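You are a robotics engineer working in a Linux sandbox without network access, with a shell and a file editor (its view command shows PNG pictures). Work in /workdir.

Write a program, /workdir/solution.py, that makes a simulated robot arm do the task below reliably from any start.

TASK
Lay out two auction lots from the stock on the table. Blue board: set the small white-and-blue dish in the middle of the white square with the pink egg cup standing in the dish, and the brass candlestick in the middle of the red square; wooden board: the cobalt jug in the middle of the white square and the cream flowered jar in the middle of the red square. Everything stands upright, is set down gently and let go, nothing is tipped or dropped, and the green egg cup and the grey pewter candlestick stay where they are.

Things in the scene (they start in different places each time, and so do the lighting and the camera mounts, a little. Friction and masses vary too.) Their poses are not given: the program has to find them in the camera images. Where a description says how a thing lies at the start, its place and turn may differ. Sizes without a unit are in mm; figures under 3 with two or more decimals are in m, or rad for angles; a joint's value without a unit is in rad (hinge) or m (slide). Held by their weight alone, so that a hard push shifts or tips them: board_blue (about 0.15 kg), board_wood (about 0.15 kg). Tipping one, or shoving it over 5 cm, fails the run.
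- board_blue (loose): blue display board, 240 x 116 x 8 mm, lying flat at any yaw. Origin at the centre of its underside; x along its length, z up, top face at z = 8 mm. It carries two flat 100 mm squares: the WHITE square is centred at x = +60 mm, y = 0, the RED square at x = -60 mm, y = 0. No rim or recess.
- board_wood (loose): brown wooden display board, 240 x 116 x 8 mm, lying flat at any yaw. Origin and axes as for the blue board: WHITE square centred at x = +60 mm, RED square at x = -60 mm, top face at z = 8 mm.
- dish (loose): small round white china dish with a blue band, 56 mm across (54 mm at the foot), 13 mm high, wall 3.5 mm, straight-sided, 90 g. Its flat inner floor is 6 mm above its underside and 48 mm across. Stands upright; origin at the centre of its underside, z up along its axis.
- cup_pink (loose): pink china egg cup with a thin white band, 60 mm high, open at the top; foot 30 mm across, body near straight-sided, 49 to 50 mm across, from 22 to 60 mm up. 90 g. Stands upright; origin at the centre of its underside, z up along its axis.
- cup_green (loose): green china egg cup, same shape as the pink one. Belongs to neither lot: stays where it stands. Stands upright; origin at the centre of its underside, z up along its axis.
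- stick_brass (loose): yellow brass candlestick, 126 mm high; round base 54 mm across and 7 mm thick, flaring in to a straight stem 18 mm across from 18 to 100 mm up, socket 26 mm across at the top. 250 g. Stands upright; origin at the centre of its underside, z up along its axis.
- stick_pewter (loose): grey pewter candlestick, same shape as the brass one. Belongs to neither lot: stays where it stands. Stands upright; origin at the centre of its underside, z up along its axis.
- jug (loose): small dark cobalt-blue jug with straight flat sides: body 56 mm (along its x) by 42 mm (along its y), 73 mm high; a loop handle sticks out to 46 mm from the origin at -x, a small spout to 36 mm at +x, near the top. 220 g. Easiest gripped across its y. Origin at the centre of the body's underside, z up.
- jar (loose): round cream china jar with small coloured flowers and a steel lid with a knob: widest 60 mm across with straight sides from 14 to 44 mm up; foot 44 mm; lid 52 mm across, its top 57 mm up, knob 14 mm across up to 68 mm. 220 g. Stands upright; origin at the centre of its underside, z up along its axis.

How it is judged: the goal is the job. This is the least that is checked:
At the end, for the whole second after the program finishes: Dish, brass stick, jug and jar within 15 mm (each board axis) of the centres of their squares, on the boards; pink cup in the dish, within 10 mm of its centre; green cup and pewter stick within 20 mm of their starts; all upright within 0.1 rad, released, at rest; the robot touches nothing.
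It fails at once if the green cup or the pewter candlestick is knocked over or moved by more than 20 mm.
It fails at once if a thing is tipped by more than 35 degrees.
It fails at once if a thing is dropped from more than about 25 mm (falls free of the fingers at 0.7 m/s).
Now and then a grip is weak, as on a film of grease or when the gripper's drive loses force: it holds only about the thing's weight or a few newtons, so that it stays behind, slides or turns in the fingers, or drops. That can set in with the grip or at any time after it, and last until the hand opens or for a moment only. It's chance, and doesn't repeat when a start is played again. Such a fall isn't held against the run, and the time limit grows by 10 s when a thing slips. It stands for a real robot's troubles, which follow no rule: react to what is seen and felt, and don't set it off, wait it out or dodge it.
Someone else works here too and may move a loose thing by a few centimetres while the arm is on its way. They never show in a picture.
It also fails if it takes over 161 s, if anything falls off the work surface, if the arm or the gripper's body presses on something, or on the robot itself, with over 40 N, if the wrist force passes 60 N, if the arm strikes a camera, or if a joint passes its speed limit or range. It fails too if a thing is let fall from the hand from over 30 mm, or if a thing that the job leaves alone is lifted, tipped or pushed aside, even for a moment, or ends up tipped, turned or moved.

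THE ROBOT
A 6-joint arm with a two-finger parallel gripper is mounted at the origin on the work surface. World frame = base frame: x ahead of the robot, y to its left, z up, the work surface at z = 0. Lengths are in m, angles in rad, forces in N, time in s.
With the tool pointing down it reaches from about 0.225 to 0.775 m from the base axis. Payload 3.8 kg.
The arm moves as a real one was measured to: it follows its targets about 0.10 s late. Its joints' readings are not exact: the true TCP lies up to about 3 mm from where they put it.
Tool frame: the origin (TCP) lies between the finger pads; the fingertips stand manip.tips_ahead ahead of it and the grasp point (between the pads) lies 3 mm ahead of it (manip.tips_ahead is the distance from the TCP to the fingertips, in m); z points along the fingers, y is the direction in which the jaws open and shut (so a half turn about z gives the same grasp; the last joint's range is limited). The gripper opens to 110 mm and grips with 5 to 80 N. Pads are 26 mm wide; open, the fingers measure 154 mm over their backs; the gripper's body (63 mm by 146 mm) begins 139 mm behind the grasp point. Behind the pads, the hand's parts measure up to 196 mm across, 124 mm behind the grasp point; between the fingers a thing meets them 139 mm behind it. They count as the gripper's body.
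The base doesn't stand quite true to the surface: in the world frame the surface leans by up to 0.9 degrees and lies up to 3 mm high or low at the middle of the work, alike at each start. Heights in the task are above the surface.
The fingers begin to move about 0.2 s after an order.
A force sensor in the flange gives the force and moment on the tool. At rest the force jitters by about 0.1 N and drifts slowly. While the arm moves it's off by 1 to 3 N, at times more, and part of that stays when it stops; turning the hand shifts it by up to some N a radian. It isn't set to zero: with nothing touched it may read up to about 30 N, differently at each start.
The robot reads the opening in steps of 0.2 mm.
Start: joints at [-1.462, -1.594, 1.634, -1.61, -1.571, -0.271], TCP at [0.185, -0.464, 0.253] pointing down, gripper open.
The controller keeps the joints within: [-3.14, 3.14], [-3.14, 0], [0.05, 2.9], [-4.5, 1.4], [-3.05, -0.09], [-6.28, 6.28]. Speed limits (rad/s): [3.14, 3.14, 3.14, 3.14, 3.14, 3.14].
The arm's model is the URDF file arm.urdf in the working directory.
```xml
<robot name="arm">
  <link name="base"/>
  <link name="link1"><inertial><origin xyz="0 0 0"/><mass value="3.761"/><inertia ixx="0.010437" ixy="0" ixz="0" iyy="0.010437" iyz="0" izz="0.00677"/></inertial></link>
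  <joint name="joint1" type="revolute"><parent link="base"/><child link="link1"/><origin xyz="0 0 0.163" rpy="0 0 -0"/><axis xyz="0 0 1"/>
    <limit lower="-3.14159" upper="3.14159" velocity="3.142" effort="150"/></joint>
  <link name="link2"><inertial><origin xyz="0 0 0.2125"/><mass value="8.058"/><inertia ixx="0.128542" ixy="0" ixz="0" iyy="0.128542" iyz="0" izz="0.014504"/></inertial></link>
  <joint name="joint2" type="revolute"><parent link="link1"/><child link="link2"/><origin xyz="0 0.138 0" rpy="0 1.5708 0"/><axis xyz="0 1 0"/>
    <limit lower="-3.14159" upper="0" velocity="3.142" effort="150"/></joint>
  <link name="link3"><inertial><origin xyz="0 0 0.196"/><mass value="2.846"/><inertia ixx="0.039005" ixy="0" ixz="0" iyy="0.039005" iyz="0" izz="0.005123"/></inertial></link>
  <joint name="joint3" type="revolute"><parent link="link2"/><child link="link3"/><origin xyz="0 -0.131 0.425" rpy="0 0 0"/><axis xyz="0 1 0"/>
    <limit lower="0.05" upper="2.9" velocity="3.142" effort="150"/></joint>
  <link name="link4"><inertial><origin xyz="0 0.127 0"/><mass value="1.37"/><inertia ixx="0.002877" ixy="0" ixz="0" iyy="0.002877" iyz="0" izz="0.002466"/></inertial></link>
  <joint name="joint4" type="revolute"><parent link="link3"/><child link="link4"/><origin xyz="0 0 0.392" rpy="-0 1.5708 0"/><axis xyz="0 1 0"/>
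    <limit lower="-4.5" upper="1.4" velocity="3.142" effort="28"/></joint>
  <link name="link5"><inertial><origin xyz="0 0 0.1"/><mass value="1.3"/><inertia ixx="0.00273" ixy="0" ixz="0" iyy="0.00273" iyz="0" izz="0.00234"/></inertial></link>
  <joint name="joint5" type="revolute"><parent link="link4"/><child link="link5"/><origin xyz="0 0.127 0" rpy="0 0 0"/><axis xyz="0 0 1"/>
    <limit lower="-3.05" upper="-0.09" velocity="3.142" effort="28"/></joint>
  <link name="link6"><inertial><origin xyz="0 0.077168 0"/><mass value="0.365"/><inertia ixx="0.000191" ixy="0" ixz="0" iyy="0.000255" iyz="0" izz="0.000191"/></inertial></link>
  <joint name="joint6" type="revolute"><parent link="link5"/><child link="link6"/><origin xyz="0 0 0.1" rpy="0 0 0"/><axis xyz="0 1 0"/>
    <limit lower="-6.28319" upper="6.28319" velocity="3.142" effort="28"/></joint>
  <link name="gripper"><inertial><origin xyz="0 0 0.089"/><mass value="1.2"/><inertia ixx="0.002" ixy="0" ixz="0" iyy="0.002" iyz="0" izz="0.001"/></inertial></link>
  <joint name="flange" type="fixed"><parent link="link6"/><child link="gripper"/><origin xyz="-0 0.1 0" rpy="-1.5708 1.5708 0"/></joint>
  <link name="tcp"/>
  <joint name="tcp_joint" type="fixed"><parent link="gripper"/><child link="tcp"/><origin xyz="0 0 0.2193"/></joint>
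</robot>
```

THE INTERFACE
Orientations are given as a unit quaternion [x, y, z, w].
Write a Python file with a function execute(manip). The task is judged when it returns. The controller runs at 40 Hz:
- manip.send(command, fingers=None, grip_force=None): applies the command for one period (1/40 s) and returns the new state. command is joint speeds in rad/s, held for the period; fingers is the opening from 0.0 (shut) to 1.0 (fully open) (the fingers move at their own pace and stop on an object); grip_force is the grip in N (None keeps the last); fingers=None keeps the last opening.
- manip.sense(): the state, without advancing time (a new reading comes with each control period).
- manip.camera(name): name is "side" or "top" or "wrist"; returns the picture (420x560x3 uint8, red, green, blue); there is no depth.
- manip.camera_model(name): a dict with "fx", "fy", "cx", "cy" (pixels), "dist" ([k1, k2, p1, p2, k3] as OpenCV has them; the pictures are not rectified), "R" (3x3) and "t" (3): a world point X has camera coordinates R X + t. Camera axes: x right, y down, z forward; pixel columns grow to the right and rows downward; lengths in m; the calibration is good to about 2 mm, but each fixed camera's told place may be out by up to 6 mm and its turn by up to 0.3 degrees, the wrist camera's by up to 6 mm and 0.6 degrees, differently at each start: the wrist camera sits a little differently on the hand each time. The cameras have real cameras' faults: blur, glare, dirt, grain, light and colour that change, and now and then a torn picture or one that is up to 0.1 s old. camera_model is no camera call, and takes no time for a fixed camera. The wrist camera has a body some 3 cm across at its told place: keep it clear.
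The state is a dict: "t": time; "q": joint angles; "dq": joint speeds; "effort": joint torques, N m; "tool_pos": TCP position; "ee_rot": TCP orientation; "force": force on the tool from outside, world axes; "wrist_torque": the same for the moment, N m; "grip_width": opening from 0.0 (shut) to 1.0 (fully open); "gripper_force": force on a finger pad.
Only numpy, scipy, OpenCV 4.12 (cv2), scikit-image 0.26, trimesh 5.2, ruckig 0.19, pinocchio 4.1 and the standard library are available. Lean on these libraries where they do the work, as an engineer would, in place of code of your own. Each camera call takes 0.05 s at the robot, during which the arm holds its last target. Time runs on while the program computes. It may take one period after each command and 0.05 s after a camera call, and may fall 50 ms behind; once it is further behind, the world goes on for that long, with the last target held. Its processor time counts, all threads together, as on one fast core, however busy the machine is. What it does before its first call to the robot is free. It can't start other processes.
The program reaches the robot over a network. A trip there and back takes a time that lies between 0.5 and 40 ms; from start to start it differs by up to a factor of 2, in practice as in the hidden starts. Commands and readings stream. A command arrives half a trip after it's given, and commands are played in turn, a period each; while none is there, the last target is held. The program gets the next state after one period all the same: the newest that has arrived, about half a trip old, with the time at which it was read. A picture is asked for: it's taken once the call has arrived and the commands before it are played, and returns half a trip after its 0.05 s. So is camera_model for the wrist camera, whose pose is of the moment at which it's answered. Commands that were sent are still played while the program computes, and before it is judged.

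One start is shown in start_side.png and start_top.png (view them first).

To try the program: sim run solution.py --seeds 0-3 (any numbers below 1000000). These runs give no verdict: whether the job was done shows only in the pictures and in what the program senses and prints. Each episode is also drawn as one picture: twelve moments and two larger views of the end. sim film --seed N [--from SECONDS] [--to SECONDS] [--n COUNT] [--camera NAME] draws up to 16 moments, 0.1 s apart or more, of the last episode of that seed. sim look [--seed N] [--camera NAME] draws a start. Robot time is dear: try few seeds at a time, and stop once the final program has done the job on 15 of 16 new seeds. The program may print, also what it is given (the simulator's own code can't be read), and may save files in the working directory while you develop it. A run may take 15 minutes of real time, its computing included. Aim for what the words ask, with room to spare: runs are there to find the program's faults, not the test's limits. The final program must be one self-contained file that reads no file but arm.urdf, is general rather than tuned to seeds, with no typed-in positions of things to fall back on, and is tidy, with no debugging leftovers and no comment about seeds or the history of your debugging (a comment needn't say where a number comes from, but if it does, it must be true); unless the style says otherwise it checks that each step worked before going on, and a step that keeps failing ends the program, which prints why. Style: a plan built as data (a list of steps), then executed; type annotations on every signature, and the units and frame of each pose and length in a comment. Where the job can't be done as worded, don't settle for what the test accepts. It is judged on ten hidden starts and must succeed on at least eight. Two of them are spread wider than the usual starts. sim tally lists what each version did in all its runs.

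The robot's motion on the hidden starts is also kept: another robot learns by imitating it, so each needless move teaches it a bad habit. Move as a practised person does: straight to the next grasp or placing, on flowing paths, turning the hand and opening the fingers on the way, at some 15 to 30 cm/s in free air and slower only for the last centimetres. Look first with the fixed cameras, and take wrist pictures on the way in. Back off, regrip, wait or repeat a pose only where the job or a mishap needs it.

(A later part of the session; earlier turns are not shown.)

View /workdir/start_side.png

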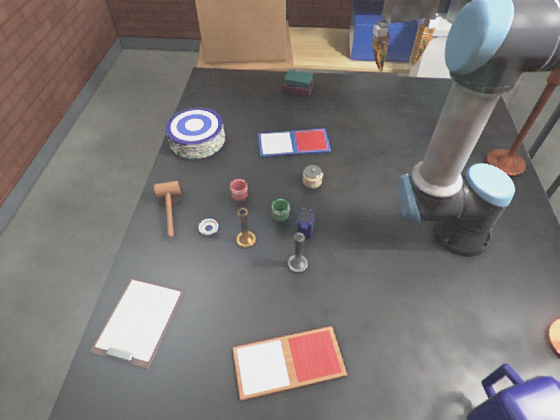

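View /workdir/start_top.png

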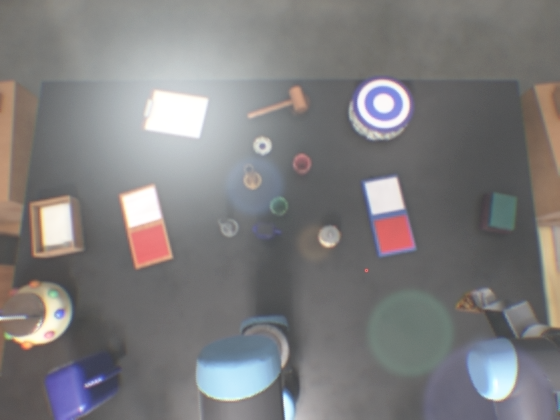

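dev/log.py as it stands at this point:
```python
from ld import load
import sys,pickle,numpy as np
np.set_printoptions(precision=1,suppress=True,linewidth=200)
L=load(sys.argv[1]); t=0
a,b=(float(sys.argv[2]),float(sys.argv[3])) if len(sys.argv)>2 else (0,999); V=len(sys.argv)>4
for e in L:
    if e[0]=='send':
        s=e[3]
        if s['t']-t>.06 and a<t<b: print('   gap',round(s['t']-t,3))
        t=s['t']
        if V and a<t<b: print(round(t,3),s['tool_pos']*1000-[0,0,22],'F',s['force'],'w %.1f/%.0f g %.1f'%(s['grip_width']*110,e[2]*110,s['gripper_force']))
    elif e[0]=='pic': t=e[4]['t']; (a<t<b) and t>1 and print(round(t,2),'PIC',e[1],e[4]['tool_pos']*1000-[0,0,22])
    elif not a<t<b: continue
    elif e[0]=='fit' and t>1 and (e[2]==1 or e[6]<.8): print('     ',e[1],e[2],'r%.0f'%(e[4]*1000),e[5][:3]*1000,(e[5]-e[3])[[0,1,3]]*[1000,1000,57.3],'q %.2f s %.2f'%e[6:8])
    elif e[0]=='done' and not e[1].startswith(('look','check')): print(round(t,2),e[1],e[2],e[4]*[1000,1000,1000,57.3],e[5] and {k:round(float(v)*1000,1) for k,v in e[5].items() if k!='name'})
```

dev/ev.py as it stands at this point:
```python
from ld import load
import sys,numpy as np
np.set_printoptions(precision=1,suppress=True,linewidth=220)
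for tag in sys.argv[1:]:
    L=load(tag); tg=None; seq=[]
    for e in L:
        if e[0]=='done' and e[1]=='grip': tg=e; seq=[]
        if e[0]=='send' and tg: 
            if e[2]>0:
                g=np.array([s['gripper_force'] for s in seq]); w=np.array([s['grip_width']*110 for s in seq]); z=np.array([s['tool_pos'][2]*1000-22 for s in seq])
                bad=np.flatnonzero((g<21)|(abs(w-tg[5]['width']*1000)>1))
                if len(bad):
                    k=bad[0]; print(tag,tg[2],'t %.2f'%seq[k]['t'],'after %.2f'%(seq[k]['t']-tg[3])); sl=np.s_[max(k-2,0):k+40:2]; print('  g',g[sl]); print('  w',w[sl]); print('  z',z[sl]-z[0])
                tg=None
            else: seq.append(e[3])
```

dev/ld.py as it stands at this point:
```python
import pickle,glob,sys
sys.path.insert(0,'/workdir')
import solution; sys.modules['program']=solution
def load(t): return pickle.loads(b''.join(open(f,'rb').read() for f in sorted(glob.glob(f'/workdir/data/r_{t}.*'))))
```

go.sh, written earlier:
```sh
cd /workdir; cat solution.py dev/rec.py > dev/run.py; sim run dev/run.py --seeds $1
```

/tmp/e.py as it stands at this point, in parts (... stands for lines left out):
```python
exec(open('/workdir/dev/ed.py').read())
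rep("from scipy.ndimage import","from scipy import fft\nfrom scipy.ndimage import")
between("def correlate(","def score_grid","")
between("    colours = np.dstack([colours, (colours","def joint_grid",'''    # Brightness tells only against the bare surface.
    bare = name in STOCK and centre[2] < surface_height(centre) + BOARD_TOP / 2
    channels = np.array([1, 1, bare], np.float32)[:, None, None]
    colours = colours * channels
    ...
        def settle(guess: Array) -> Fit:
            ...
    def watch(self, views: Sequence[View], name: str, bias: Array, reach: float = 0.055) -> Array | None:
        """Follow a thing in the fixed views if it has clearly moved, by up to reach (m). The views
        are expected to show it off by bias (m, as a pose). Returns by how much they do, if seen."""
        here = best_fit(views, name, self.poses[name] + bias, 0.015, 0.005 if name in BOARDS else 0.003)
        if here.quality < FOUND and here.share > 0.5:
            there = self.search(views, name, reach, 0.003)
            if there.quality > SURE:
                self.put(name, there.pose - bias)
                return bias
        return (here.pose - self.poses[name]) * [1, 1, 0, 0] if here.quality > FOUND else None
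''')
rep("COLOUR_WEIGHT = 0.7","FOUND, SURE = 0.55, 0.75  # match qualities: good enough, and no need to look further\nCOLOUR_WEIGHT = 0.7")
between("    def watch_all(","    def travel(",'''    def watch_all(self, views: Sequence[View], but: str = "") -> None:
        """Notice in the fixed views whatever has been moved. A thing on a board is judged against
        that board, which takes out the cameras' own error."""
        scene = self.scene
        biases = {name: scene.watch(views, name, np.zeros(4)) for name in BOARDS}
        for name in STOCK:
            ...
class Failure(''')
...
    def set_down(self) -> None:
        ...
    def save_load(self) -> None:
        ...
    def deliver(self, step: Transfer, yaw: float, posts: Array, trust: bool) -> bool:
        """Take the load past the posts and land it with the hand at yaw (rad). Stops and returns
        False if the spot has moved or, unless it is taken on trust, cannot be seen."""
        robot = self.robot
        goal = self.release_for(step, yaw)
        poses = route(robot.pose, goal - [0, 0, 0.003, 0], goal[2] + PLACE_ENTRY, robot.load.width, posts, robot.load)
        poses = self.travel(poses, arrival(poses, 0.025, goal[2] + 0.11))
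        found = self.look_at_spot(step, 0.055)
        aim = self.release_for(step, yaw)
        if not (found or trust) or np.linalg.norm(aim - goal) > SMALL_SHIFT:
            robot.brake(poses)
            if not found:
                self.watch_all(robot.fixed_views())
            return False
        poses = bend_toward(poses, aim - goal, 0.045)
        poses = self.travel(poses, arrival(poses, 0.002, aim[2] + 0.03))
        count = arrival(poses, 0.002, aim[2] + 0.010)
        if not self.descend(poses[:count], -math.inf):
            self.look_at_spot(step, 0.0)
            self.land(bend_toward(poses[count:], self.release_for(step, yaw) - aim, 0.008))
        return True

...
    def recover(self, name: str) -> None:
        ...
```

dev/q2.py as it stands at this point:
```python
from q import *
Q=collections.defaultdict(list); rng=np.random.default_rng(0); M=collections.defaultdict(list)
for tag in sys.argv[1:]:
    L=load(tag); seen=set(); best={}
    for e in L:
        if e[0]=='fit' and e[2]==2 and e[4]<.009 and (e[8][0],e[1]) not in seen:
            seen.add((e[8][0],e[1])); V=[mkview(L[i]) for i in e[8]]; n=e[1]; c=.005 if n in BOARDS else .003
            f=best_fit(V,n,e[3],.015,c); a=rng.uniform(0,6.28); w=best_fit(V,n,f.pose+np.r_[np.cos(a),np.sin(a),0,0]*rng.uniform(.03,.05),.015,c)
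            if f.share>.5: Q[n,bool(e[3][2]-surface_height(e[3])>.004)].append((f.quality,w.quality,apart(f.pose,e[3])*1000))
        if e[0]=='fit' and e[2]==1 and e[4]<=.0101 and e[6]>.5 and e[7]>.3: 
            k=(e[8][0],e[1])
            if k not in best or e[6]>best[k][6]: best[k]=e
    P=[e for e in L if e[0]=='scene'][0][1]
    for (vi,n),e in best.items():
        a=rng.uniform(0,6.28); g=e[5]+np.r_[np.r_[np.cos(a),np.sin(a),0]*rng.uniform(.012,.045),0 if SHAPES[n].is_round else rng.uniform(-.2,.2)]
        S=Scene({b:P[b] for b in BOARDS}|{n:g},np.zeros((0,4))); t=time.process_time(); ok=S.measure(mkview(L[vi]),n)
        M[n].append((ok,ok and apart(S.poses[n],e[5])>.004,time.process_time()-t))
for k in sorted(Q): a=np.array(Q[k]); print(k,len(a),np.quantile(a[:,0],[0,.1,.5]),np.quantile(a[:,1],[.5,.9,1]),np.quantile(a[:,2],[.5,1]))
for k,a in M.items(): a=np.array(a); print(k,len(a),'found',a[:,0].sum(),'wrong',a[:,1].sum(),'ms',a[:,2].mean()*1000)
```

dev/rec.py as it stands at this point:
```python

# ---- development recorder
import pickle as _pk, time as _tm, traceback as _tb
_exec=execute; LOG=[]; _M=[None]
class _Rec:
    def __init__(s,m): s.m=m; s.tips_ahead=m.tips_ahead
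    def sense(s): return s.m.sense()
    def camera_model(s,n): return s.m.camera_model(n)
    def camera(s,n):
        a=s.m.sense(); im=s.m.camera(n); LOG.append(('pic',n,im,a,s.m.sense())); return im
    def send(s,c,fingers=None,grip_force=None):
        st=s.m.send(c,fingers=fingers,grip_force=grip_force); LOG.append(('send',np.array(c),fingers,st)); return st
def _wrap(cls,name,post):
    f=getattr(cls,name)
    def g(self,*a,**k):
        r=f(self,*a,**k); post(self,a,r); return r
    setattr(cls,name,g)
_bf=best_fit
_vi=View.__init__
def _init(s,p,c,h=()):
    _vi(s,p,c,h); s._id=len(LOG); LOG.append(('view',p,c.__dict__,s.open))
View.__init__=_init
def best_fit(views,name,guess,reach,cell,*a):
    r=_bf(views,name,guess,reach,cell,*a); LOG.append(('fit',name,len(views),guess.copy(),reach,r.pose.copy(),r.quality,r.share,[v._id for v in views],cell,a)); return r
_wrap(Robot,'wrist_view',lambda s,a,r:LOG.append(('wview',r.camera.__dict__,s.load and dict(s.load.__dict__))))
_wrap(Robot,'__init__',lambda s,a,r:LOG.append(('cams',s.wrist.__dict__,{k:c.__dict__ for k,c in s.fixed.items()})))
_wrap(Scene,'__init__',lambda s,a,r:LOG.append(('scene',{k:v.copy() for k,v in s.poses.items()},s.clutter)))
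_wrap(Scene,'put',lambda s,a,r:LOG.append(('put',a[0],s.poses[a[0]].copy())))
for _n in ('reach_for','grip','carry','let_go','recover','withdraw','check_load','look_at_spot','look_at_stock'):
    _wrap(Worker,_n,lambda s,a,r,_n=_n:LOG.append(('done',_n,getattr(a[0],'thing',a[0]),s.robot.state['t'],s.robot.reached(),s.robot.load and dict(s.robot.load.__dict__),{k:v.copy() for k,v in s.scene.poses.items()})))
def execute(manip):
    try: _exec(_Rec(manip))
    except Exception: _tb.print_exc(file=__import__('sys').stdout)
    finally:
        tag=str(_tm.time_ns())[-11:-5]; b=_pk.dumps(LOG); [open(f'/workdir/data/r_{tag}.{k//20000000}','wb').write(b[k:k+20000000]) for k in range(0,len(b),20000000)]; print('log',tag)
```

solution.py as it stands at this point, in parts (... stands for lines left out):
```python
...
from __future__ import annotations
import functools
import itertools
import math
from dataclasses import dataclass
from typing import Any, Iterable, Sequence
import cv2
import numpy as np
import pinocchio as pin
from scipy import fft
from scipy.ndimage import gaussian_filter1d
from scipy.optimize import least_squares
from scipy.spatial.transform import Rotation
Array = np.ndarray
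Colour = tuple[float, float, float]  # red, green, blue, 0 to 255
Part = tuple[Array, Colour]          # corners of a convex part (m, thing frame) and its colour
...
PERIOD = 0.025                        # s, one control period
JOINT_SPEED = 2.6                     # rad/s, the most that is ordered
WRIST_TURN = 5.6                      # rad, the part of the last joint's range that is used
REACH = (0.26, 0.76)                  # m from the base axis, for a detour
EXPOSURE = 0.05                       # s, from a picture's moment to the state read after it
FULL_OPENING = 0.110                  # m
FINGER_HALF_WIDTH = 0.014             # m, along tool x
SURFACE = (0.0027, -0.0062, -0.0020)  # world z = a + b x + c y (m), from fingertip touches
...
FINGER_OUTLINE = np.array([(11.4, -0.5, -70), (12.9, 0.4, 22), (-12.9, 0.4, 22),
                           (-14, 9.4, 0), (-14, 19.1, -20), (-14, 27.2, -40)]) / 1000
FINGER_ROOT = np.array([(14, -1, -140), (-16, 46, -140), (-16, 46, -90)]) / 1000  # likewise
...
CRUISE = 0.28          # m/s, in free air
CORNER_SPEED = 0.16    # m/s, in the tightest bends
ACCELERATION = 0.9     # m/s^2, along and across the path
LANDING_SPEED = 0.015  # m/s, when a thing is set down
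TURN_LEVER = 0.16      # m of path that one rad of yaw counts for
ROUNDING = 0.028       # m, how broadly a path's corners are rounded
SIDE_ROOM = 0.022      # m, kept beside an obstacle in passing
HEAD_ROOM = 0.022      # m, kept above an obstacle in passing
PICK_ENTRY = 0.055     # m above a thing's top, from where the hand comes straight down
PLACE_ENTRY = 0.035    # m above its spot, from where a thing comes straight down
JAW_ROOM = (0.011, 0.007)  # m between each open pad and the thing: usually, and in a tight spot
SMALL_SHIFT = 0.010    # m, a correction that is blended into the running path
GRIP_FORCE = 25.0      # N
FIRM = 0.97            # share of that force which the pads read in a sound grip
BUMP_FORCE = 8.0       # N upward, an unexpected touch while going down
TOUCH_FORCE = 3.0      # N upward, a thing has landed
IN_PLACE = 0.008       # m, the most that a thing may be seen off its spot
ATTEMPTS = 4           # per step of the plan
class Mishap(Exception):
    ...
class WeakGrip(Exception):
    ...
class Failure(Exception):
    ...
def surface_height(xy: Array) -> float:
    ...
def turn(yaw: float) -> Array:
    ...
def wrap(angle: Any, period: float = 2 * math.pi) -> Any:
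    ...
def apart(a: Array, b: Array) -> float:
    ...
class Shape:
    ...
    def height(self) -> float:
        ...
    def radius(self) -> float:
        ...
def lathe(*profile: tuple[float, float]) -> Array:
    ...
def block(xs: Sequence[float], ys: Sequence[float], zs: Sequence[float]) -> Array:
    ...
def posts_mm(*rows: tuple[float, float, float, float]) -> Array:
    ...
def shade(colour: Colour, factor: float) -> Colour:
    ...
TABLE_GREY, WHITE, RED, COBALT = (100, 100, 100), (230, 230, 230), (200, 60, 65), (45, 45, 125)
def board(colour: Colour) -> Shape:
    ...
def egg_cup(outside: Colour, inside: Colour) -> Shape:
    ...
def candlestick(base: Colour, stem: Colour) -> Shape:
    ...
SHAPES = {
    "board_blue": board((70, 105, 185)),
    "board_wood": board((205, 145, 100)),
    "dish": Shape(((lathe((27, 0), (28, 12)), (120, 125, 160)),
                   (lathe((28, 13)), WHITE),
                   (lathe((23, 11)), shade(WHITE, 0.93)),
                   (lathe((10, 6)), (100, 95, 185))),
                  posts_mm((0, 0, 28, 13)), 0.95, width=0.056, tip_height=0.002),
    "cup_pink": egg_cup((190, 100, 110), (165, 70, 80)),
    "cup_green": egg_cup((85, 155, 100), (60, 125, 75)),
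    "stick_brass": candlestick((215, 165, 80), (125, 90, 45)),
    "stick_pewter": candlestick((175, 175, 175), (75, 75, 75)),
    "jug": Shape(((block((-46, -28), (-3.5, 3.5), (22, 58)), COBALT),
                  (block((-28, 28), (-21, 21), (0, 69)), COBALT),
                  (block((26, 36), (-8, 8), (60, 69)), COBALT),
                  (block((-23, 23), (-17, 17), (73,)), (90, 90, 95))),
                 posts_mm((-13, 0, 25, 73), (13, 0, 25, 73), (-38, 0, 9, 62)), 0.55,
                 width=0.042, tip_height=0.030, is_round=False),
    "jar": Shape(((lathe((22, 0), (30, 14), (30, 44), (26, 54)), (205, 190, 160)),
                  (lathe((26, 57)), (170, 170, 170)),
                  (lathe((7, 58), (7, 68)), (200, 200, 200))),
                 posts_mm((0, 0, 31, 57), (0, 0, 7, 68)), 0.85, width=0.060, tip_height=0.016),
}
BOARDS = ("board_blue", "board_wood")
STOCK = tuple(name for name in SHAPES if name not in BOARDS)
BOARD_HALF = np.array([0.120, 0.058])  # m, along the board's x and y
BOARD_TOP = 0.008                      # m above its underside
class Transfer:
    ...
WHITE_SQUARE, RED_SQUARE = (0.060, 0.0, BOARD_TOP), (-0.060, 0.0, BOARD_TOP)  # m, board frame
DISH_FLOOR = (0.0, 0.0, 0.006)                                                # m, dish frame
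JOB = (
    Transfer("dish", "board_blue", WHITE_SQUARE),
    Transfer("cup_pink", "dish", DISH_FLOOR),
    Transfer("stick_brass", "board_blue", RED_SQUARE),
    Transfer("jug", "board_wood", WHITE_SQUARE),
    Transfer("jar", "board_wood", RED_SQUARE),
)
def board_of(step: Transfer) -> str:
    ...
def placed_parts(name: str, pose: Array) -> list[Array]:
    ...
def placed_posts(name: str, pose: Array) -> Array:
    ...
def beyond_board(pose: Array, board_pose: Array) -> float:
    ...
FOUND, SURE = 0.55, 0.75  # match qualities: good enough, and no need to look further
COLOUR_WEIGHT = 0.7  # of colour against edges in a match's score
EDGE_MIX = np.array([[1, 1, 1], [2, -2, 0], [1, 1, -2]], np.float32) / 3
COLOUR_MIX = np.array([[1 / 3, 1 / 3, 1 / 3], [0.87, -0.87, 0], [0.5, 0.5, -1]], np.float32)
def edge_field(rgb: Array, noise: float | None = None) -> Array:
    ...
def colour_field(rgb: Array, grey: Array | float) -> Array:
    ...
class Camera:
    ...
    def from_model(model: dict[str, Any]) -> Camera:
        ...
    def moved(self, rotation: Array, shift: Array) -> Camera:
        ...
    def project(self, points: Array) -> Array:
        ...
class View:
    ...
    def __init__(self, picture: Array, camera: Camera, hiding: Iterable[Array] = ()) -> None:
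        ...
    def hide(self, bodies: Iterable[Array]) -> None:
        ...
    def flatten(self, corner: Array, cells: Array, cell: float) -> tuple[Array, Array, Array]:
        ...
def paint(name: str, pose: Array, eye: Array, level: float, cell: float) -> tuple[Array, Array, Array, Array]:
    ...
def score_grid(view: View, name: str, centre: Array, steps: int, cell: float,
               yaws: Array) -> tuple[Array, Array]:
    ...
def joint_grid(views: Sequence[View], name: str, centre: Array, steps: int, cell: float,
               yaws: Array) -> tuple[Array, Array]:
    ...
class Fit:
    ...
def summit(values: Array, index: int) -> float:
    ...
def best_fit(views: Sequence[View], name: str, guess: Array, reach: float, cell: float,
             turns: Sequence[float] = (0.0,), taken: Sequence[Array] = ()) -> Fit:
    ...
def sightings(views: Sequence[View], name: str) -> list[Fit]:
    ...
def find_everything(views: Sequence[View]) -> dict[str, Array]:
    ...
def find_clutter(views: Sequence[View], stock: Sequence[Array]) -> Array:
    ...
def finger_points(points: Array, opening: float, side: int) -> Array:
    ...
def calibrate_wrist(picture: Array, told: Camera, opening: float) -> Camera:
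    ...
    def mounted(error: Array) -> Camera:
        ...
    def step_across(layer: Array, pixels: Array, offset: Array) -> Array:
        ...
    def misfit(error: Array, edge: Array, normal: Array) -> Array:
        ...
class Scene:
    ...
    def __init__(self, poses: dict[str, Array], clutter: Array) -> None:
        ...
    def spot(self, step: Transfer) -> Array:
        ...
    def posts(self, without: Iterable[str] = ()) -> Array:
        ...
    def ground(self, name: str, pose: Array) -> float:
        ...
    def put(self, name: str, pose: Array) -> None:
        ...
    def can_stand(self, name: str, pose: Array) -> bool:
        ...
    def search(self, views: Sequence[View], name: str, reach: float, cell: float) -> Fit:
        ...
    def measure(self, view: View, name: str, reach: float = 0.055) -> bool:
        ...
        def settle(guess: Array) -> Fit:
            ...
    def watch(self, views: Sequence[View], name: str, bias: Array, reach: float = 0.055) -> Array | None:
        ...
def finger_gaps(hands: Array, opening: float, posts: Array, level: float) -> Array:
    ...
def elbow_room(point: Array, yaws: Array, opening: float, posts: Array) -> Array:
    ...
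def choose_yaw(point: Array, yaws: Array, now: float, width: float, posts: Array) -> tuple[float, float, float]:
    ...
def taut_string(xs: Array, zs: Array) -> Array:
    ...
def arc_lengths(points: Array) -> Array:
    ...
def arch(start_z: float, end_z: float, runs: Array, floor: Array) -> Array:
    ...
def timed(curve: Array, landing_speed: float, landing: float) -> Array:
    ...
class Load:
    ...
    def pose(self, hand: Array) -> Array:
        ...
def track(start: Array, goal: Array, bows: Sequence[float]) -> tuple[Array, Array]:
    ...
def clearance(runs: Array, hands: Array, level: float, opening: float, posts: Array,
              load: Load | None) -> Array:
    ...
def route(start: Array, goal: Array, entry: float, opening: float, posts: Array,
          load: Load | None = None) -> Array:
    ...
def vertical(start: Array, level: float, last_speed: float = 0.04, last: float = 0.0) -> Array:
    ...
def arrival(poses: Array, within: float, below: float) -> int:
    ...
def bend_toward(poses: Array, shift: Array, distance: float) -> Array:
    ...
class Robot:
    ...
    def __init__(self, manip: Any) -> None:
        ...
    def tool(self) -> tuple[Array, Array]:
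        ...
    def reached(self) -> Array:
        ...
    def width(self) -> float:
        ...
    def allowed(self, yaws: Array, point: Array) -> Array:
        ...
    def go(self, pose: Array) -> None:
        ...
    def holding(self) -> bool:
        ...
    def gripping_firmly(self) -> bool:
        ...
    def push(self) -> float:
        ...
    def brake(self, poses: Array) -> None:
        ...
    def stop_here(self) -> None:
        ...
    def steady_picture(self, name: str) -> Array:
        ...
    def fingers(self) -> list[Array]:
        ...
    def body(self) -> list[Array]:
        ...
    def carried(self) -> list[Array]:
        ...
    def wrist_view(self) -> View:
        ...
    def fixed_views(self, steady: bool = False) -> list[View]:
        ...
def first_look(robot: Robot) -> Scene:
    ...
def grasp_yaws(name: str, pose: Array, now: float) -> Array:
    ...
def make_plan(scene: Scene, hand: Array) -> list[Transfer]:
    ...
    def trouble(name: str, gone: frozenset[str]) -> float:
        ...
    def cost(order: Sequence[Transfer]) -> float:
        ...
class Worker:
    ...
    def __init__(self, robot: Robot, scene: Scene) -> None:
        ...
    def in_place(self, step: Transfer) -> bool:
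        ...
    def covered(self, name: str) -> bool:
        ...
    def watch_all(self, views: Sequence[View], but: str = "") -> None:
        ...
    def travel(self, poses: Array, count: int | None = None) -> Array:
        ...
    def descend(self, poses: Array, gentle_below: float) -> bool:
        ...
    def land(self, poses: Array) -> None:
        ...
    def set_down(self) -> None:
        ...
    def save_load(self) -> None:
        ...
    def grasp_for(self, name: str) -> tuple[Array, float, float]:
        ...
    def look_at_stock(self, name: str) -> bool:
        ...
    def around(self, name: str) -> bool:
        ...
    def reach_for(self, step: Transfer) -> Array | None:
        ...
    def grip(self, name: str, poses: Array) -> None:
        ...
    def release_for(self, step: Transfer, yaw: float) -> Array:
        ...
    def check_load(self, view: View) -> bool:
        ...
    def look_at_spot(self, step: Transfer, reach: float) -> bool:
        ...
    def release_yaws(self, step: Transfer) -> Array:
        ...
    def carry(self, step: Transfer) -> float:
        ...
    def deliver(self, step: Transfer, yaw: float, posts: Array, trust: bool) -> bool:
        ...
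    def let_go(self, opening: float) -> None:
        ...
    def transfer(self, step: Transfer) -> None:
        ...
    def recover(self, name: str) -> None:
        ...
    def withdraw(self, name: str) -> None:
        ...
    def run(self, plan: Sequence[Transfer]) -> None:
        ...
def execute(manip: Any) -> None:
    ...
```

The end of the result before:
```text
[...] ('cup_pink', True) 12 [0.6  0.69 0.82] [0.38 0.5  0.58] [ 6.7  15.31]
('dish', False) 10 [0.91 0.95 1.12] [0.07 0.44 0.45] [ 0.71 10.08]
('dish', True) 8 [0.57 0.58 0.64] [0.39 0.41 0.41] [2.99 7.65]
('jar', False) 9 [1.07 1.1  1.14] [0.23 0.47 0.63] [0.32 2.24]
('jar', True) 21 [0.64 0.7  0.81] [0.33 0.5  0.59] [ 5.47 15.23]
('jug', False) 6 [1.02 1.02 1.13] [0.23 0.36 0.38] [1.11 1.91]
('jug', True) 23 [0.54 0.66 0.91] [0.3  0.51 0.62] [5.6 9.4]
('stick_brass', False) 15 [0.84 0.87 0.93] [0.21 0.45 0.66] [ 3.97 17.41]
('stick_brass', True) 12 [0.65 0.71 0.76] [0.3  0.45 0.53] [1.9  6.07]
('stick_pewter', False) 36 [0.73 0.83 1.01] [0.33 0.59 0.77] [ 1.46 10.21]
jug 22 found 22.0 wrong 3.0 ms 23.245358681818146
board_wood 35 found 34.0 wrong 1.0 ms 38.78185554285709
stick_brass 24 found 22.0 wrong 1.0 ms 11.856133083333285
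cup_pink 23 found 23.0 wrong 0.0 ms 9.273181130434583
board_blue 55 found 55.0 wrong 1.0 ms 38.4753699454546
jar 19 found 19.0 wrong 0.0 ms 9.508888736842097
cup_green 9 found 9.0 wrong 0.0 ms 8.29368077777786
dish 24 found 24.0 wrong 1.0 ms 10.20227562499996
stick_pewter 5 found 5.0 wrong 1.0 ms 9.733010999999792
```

```bash
cd /workdir; cat > /tmp/e.py <<'E'
exec(open('/workdir/dev/ed.py').read())
rep("FOUND, SURE = 0.55, 0.75  # match qualities: good enough, and no need to look further","FOUND, CLEAR, SURE = 0.55, 0.75, 0.95  # match qualities: will do, convinces, cannot be bettered")
rep("if there.quality > SURE:","if there.quality > CLEAR:")
rep("SMALL_SHIFT = 0.010","SMALL_SHIFT = 0.015")
rep("if not (found or trust) or np.linalg.norm(aim - goal) > SMALL_SHIFT:","if not (found or trust) or apart(aim, goal) > SMALL_SHIFT or aim[2] > goal[2] + 0.005:")
save()
E
python /tmp/e.py; sed -i 's/^        M\[n\].append/        if ok and apart(S.poses[n],e[5])>.004: print(tag,vi,n,round(e[6],2),round(e[7],2),(S.poses[n]-e[5])*1000,(g-e[5])*1000)\n&/' dev/q2.py; OMP_NUM_THREADS=1 python dev/q2.py 176895 825707 270813 417379 723901 | grep -v '^('; sed -i "s/getattr(a\[0\],'thing',a\[0\])/getattr(a[0],'thing',a[0] if not isinstance(a[0],View) else '')/" dev/rec.py; sh dev/go.sh 8,12-18 | grep -v drawn
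```

```text
176895 1692 jug 0.8 0.62 [-9.22 -4.6   0.05  1.68] [ -38.02   -1.72    0.   -162.9 ]
176895 1775 jug 0.97 0.87 [ -5.12 -10.25   0.05 400.61] [ 12.32 -29.42   0.    62.05]
270813 844 stick_pewter 1.16 0.56 [ 30.38 -73.75  -0.02   0.  ] [ 31.64 -18.8    0.     0.  ]
417379 619 dish 0.69 0.94 [ 3.63 -2.38 -0.02  0.  ] [ 3.84 15.83  0.    0.  ]
417379 1383 stick_brass 1.3 0.61 [ 4.52  0.31 -0.03  0.  ] [33.32  5.17  0.    0.  ]
723901 580 jug 1.22 0.61 [    3.25     2.39    -0.02 -3114.43] [-32.02  -3.72   0.   151.06]
723901 1686 board_blue 0.79 0.52 [ -1.16   3.91   0.   -65.65] [ -12.27   25.12    0.   -157.18]
jug 22 found 22.0 wrong 3.0 ms 22.652517863636334
board_wood 35 found 34.0 wrong 0.0 ms 36.634640685714245
stick_brass 24 found 22.0 wrong 1.0 ms 10.002395458333257
cup_pink 23 found 23.0 wrong 0.0 ms 7.415625434782484
board_blue 55 found 55.0 wrong 1.0 ms 33.6473387818181
jar 19 found 19.0 wrong 0.0 ms 8.478240631578894
cup_green 9 found 9.0 wrong 0.0 ms 7.068748888888606
dish 24 found 24.0 wrong 1.0 ms 8.507812958333231
stick_pewter 5 found 5.0 wrong 1.0 ms 9.875798799999913
seed 8: ran (36.79 s, 0.51 s of it while the program computed)
  peaks (forces smoothed over 0.04 s; joint_speed as a share of its limit): {'wrist_N': 8.69, 'joint_speed': 0.34}; upsets: ['dish was moved 16 mm at 4.5 s']
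  printed:
    Both lots are laid out. Seen off their spots (mm): stick_brass 0.6, dish 0.3, jug 1.3, jar 0.2, cup_pink 0.6
    log 633256
seed 12: ran (38.24 s, 0.51 s of it while the program computed)
  peaks (forces smoothed over 0.04 s; joint_speed as a share of its limit): {'wrist_N': 9.34, 'joint_speed': 0.29}
  printed:
    Both lots are laid out. Seen off their spots (mm): stick_brass 0.8, dish 0.2, jar 0.5, jug 1.6, cup_pink 0.6
    log 643772
seed 13: ran (37.7 s, 0.82 s of it while the program computed)
  peaks (forces smoothed over 0.04 s; joint_speed as a share of its limit): {'wrist_N': 8.73, 'joint_speed': 0.26}; upsets: ['dish was moved 32 mm at 6.3 s']
  printed:
    Both lots are laid out. Seen off their spots (mm): jar 0.1, stick_brass 1.7, jug 1.5, dish 0.9, cup_pink 0.5
    log 613239
seed 14: ran (34.9 s, 0.5 s of it while the program computed)
  peaks (forces smoothed over 0.04 s; joint_speed as a share of its limit): {'wrist_N': 11.64, 'joint_speed': 0.23}
  printed:
    Both lots are laid out. Seen off their spots (mm): dish 1.0, jug 1.5, jar 0.5, stick_brass 1.9, cup_pink 1.0
    log 557525
seed 15: ran (33.07 s, 0.37 s of it while the program computed)
  peaks (forces smoothed over 0.04 s; joint_speed as a share of its limit): {'wrist_N': 11.18, 'joint_speed': 0.34}
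  printed:
    Both lots are laid out. Seen off their spots (mm): stick_brass 0.9, dish 3.9, jug 1.3, jar 0.7, cup_pink 0.5
    log 105299
seed 16: ran (36.49 s, 0.39 s of it while the program computed)
  peaks (forces smoothed over 0.04 s; joint_speed as a share of its limit): {'wrist_N': 9.12, 'joint_speed': 0.55}; upsets: ['dish was moved 20 mm at 2.4 s']
  printed:
    Both lots are laid out. Seen off their spots (mm): dish 3.2, stick_brass 0.4, cup_pink 0.8, jar 0.4, jug 1.6
    log 259797
seed 17: ran (31.77 s, 0.58 s of it while the program computed)
  peaks (forces smoothed over 0.04 s; joint_speed as a share of its limit): {'wrist_N': 8.63, 'joint_speed': 0.51}
  printed:
    dish: it cannot be made out standing upright
    Stopped: dish is nowhere to be seen standing upright
    log 174280
seed 18: ran (36.63 s, 0.53 s of it while the program computed)
  peaks (forces smoothed over 0.04 s; joint_speed as a share of its limit): {'wrist_N': 8.66, 'joint_speed': 0.27}; upsets: ['dish was moved 35 mm at 5.7 s']
  printed:
    stick_brass: the grip weakened, so it was set down to be gripped anew
    Both lots are laid out. Seen off their spots (mm): jar 1.2, dish 0.8, cup_pink 3.3, stick_brass 3.2, jug 1.1
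    log 385536
8 run
```

```bash
cd /workdir; python dev/log.py 174280 | grep -n -E 'dish|PIC wrist|grip|carry' | head -70; python dev/log.py 259797 | grep -E '^[0-9]|gap' | head -30
```

```bash
cd /workdir; cp $(ls -t pics/film_*_17.png | head -1) pics/cur.png
```

View /workdir/pics/cur.png

```text
2:3.01 PIC wrist [442.8 -69.9  73.4]
3:      dish 1 r10 [448.4 -64.3   0.1] [2.7 1.  0. ] q 1.17 s 1.00
6:3.01 reach_for dish [440.9 -73.2  81.3 111.8] None
10:3.94 PIC wrist [448.4 -64.3   2.1]
11:      dish 1 r10 [448.5 -63.7   0. ] [0.1 0.6 0. ] q 1.04 s 0.71
12:3.97 grip dish [448.4 -64.3   2.1 111.8] {'ahead': 0.6, 'drop': 2.0, 'twist': 0.0, 'width': 51.9}
13:5.82 PIC wrist [512.6 250.5  84.7]
14:      dish 1 r8 [506.8 241.   88.5] [0.5 0.  0. ] q 0.84 s 0.72
15:      dish 1 r5 [506.  242.3  78.5] [-0.4  1.3  0. ] q 0.94 s 0.74
19:6.02 PIC wrist [523.4 267.7  69.8]
20:      dish 1 r8 [522.  265.3  64.3] [ 0.3 -0.7  0. ] q 0.91 s 0.73
23:6.64 PIC wrist [537.9 282.7  27.9]
24:      dish 1 r8 [537.3 283.3  23.2] [-0.1  0.3  0. ] q 0.88 s 0.73
27:7.67 carry dish [537.8 280.3   8.4 111.8] {'ahead': 0.6, 'drop': 8.1, 'twist': 0.0, 'width': 51.9}
29:7.99 PIC wrist [537.6 280.3   8.6]
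31:      dish 1 r10 [537.1 280.6   6.8] [ 1.4 -1.7  0. ] q 0.73 s 0.97
32:9.42 PIC wrist [495.7 154.4 136.7]
34:      dish 1 r10 [540.5 280.5   6.8] [ 3.4 -0.1  0. ] q 0.80 s 1.00
35:      dish 1 r10 [540.5 280.5   6.8] [-0. -0.  0.] q 0.80 s 1.00
36:      dish 1 r55 [541.  278.    6.8] [ 3.9 -2.5  0. ] q 0.91 s 1.00
44:      dish 2 r15 [537.9 278.3   6.8] [-0.6  0.1  0. ] q 0.65 s 1.00
47:10.62 PIC wrist [496.2 149.1  29.3]
49:10.65 grip jug [ 496.2  149.1   29.3 -179.3] {'ahead': -0.3, 'drop': 30.0, 'twist': 3141.6, 'width': 40.6}
50:12.9 PIC wrist [ 563.5 -296.6   98.1]
54:13.4 PIC wrist [ 591.2 -322.8   51.3]
57:13.93 carry jug [ 592.6 -322.6   37.6 -179.3] {'ahead': -0.3, 'drop': 30.0, 'twist': 3141.6, 'width': 40.6}
59:14.25 PIC wrist [ 592.7 -322.6   37.8]
62:15.5 PIC wrist [ 594.6 -188.6  184.8]
69:      dish 2 r15 [535.5 281.1   6.8] [-2.4  0.5  0. ] q 0.57 s 2.00
72:16.76 PIC wrist [ 595.7 -182.6   69.3]
74:16.78 grip stick_brass [ 595.7 -182.6   69.3 -179.3] {'ahead': -0.2, 'drop': 70.0, 'twist': 0.0, 'width': 22.6}
75:19.41 PIC wrist [447.5 333.  137. ]
78:19.91 PIC wrist [455.3 368.9  90.6]
81:20.43 carry stick_brass [ 455.   370.1   76.8 -179.3] {'ahead': -0.2, 'drop': 70.0, 'twist': 0.0, 'width': 22.6}
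83:20.76 PIC wrist [454.9 370.   76.9]
86:23.33 PIC wrist [615.7 -69.7 118.3]
94:      dish 2 r15 [535.4 281.1   6.8] [-2.5  0.8  0. ] q 0.58 s 2.00
97:24.41 PIC wrist [615.  -74.3  24. ]
99:24.43 grip cup_pink [ 615.   -74.3   24.  -179.3] {'ahead': -0.4, 'drop': 25.0, 'twist': 0.0, 'width': 46.3}
100:26.22 PIC wrist [557.5 250.2 100.1]
105:      dish 1 r10 [543.3 280.3   6.8] [ 2.7 -2.   0. ] q 0.62 s 0.48
106:      dish 1 r10 [543.3 280.5   6.8] [-0.   0.3  0. ] q 0.63 s 0.49
107:      dish 1 r55 [543.1 281.9   6.8] [ 2.5 -0.4  0. ] q 0.64 s 0.49
108:26.72 PIC wrist [542.9 279.9  51.2]
111:27.24 carry cup_pink [ 544.2  278.9   37.4 -169.3] {'ahead': -0.4, 'drop': 25.0, 'twist': 0.0, 'width': 46.3}
113:27.57 PIC wrist [544.2 278.9  37.6]
116:27.62 PIC wrist [544.2 278.9  37.6]
117:      dish 1 r10 [552.9 282.9   6.8] [9.6 3.9 0. ] q -0.06 s 1.00
118:      dish 1 r10 [562.5 288.6   6.8] [9.6 5.7 0. ] q 0.11 s 0.99
119:      dish 1 r10 [572.1 279.    6.8] [ 9.6 -9.6  0. ] q 0.19 s 1.00
120:      dish 1 r55 [533.1 331.1   6.8] [-10.2  52.1   0. ] q 0.30 s 0.57
128:      dish 2 r15 [528.3 294.    6.8] [-15.  15.   0.] q 0.10 s 0.21
129:27.92 PIC wrist [544.2 278.9  37.9]
130:      dish 1 r10 [552.9 282.7   6.8] [9.6 3.7 0. ] q -0.06 s 1.00
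131:      dish 1 r10 [562.5 288.5   6.8] [9.6 5.8 0. ] q 0.11 s 1.00
132:      dish 1 r10 [572.1 278.9   6.8] [ 9.6 -9.6  0. ] q 0.21 s 1.00
133:      dish 1 r55 [531.3 331.9   6.8] [-12.   52.9   0. ] q 0.30 s 0.55
141:      dish 2 r15 [528.3 294.    6.8] [-15.  15.   0.] q 0.08 s 0.20
142:28.23 PIC wrist [544.2 278.9  38.2]
143:      dish 1 r10 [552.9 283.3   6.8] [9.6 4.3 0. ] q -0.03 s 1.00
144:      dish 1 r10 [562.5 289.    6.8] [9.6 5.7 0. ] q 0.11 s 1.00
145:      dish 1 r10 [572.1 279.4   6.8] [ 9.6 -9.6  0. ] q 0.21 s 1.00
146:      dish 1 r55 [530.9 331.4   6.8] [-12.4  52.4   0. ] q 0.31 s 0.56
154:      dish 2 r15 [528.3 294.    6.8] [-15.  15.   0.] q 0.09 s 0.20
155:28.52 PIC wrist [544.2 278.9  38.4]
156:      dish 1 r10 [552.9 283.5   6.8] [9.6 4.5 0. ] q -0.05 s 1.00
157:      dish 1 r10 [562.5 288.7   6.8] [9.6 5.3 0. ] q 0.12 s 1.00
158:      dish 1 r10 [572.1 279.1   6.8] [ 9.6 -9.6  0. ] q 0.22 s 1.00
159:      dish 1 r55 [531.2 331.6   6.8] [-12.1  52.6   0. ] q 0.31 s 0.55
167:      dish 2 r15 [528.3 294.    6.8] [-15.  15.   0.] q 0.10 s 0.20
   gap 0.283
3.29 PIC wrist [492.   26.8  84.7]
4.42 PIC wrist [509.5  31.2  95.2]
4.42 reach_for dish [508.3  31.1  97.1  62.3] None
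5.37 PIC side [513.1  31.8   1.5]
5.42 PIC top [513.1  31.8   1.4]
5.58 PIC wrist [513.2  31.8   1.4]
5.6 grip dish [513.2  31.8   1.4  46.8] {'ahead': 0.3, 'drop': 2.0, 'twist': 0.0, 'width': 51.5}
7.83 PIC wrist [ 520.9 -335.4   72.7]
8.2 PIC wrist [ 510.5 -356.8   64.6]
8.4 PIC wrist [ 506.2 -363.8   62.8]
8.97 PIC wrist [ 504.3 -365.4   23.6]
9.53 carry dish [ 506.3 -362.3   10.    46.8] {'ahead': 0.3, 'drop': 2.0, 'twist': 0.0, 'width': 51.5}
9.8 let_go 0.07353076923076923 [ 506.2 -362.2   10.2   46.8] None
9.85 PIC wrist [ 506.1 -362.2   10.1]
11.93 PIC wrist [671.3  -4.5 182.1]
11.93 reach_for stick_brass [669.9  -8.  188.3  46.8] None
12.95 PIC side [673.8   8.9  68.5]
13.01 PIC top [673.9   8.9  68.5]
13.18 PIC wrist [673.9   8.9  68.5]
13.21 grip stick_brass [673.9   8.9  68.5  46.8] {'ahead': -3.0, 'drop': 69.9, 'twist': 0.0, 'width': 22.6}
13.68 PIC wrist [674.    8.8  94.7]
15.48 PIC wrist [ 466.8 -230.7  148.3]
16.01 PIC wrist [ 438.1 -261.4   90.9]
16.53 carry stick_brass [ 438.9 -262.3   83.9   46.8] {'ahead': -3.0, 'drop': 76.1, 'twist': 0.0, 'width': 20.4}
16.81 let_go 0.04241022624434389 [ 438.9 -262.2   84.1   46.8] None
16.86 PIC wrist [ 438.9 -262.2   84.1]
18.18 PIC wrist [ 512.7 -157.7  118.6]
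18.18 reach_for cup_pink [ 510.7 -160.8  126.5   46.8] None
19.03 PIC side [ 514.7 -146.5   24.8]
```

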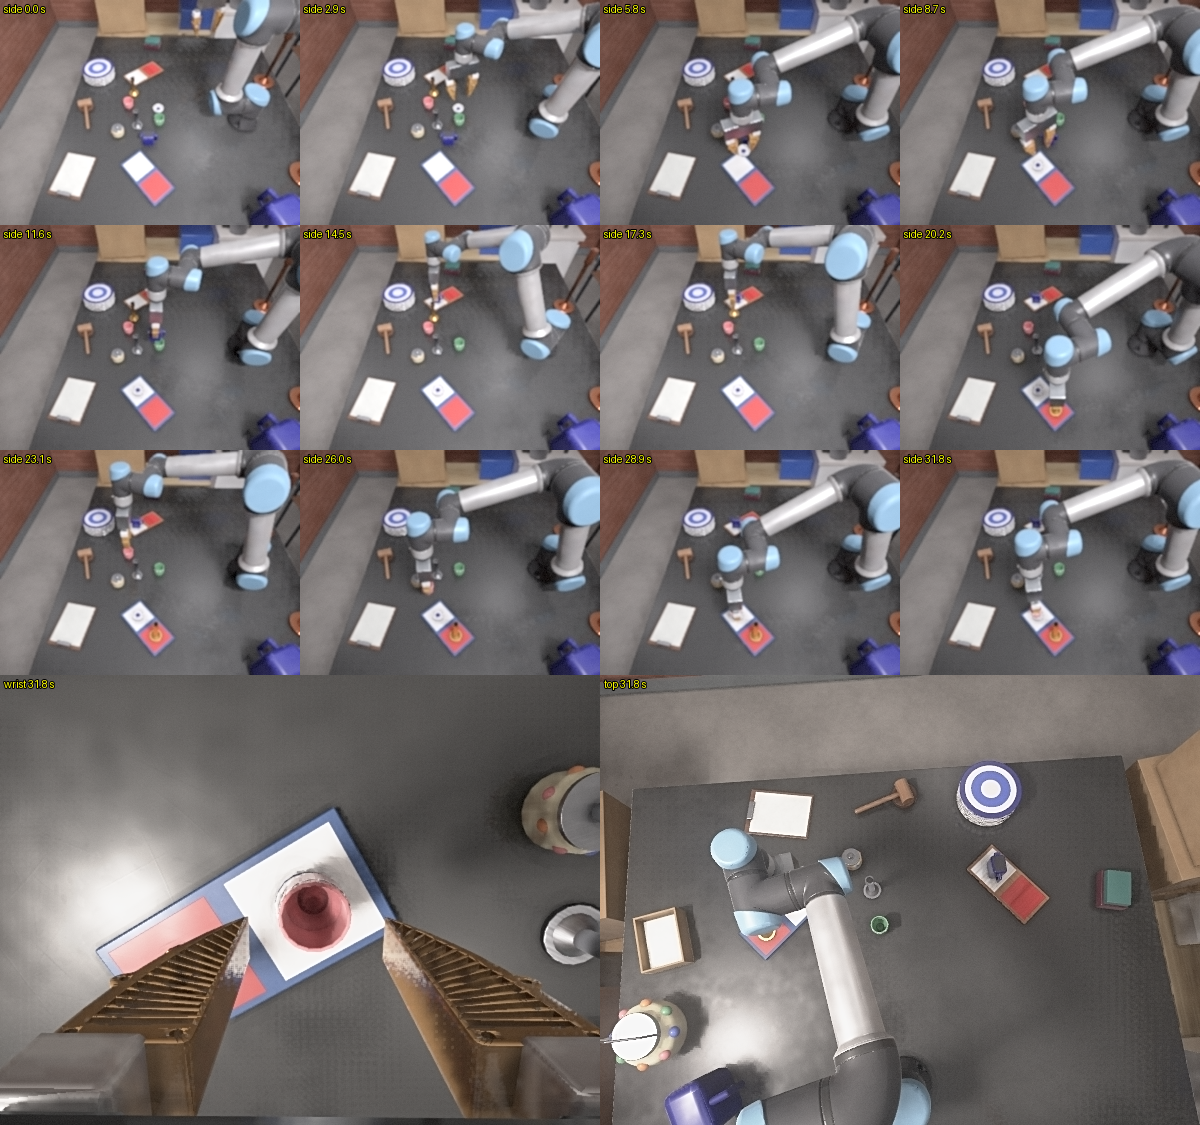

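```bash
cd /workdir; python dev/ev.py 633256 643772 613239 557525 105299 259797 174280 385536; python dev/log.py 259797 7.8 8.5; cat > dev/sp.py <<'E'
from ld import load
import sys,numpy as np,cv2
tags=sys.argv[1:]; im=np.full((260*len(tags),1700,3),255,np.uint8)
for r,tag in enumerate(tags):
    L=load(tag); S=[e[3] for e in L if e[0]=='send']; t=np.array([s['t'] for s in S]); P=np.array([s['tool_pos'] for s in S]); v=np.linalg.norm(np.diff(P,axis=0),axis=1)/np.diff(t)
    for y,c in ((np.r_[0,v]*700,(0,0,255)),((P[:,2]-.022)*1000,(0,0,0)),(np.array([s['grip_width'] for s in S])*110,(0,160,0))):
        cv2.polylines(im,[np.c_[t*43,260*r+250-y].astype(np.int32)],False,c,1,cv2.LINE_AA)
    for e in L:
        if e[0]=='pic': cv2.circle(im,(int(e[3]['t']*43),260*r+255),2,(255,0,0),-1)
cv2.imwrite('pics/d.png',im)
E
python dev/sp.py 633256 613239 259797 385536
```

View /workdir/pics/d.png

```text
633256 jar t 26.77 after 2.05
  g [25.  20.1 17. ]
  w [56.8 56.6 56.8]
  z [12.1 11.1 10.4]
613239 dish t 25.60 after 1.20
  g [25.  13.7  7.5 25.1 25.  25.  25.  25.  25.  25.  25.  25.  25.  25.  25.  25.  25.  25.  25.  25.  25. ]
  w [51.7 50.9 52.1 48.5 48.3 48.3 48.3 48.3 48.3 48.3 48.3 48.3 48.3 48.3 48.3 48.3 48.3 48.3 48.3 48.3 48.3]
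  z [102.5 106.3 110.  113.5 115.9 117.8 117.9 117.9 117.7 117.4 116.8 116.  114.7 113.2 111.3 109.2 107.  104.8 102.7 100.5  98.3]
259797 stick_brass t 13.48 after 0.28
  g [25.  28.7 24.  25.  25.  25.  25.  25.  25.  25.  25.  25.  25.  25.  25.  25.  25.  25.  25.  25.  25. ]
  w [22.6 20.2 20.4 20.4 20.4 20.4 20.4 20.4 20.4 20.4 20.4 20.4 20.4 20.4 20.4 20.4 20.4 20.4 20.4 20.4 20.4]
  z [ 2.7  6.4 12.1 18.3 23.4 27.3 27.5 27.7 28.5 30.5 34.2 39.9 47.  54.7 62.7 70.4 77.6 83.9 88.9 92.5 94.7]
385536 stick_brass t 23.36 after 0.07
  g [25.  28.7 10.   8.9  8.7  8.7  8.7  8.7  8.7  8.7  8.7  8.7  8.7  8.7  8.8]
  w [22.6 20.2 21.6 21.8 22.  22.  22.  22.  22.  22.  21.8 21.8 21.8 21.6 21.6]
  z [ 0.   0.   0.1  0.7  1.5  2.4  2.5  2.4  2.2  1.8  1.1  0.4 -0.4 -1.1 -1.6]
7.83 PIC wrist [ 520.9 -335.4   72.7]
      dish 1 r8 [ 526.3 -324.4   72.8] [-0.2 -0.2  0. ] q 1.09 s 0.71
      board_blue 1 r10 [ 461.6 -329.6    0.4] [-10.  -10.   -0.6] q 1.13 s 0.92
      board_blue 1 r10 [ 462.2 -331.     0.4] [ 0.6 -1.5 -0.2] q 1.18 s 0.93
8.2 PIC wrist [ 510.5 -356.8   64.6]
      dish 1 r8 [ 511.2 -355.2   62.8] [-0.4 -0.3  0. ] q 1.09 s 0.71
      board_blue 1 r10 [ 463.1 -321.     0.5] [ 0.8 10.  -2.3] q 0.67 s 0.67
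      board_blue 1 r10 [ 473.1 -312.9    0.5] [10.   8.1  2.3] q 1.24 s 0.62
      board_blue 1 r10 [ 472.3 -312.9    0.5] [-0.7 -0.  -0.1] q 1.24 s 0.62
8.4 PIC wrist [ 506.2 -363.8   62.8]
      dish 1 r8 [ 507.  -362.3   61.3] [-0.4 -0.2  0. ] q 1.12 s 0.71
      board_blue 1 r10 [ 470.9 -315.5    0.4] [-1.4 -2.6 -0.1] q 1.21 s 0.60
```

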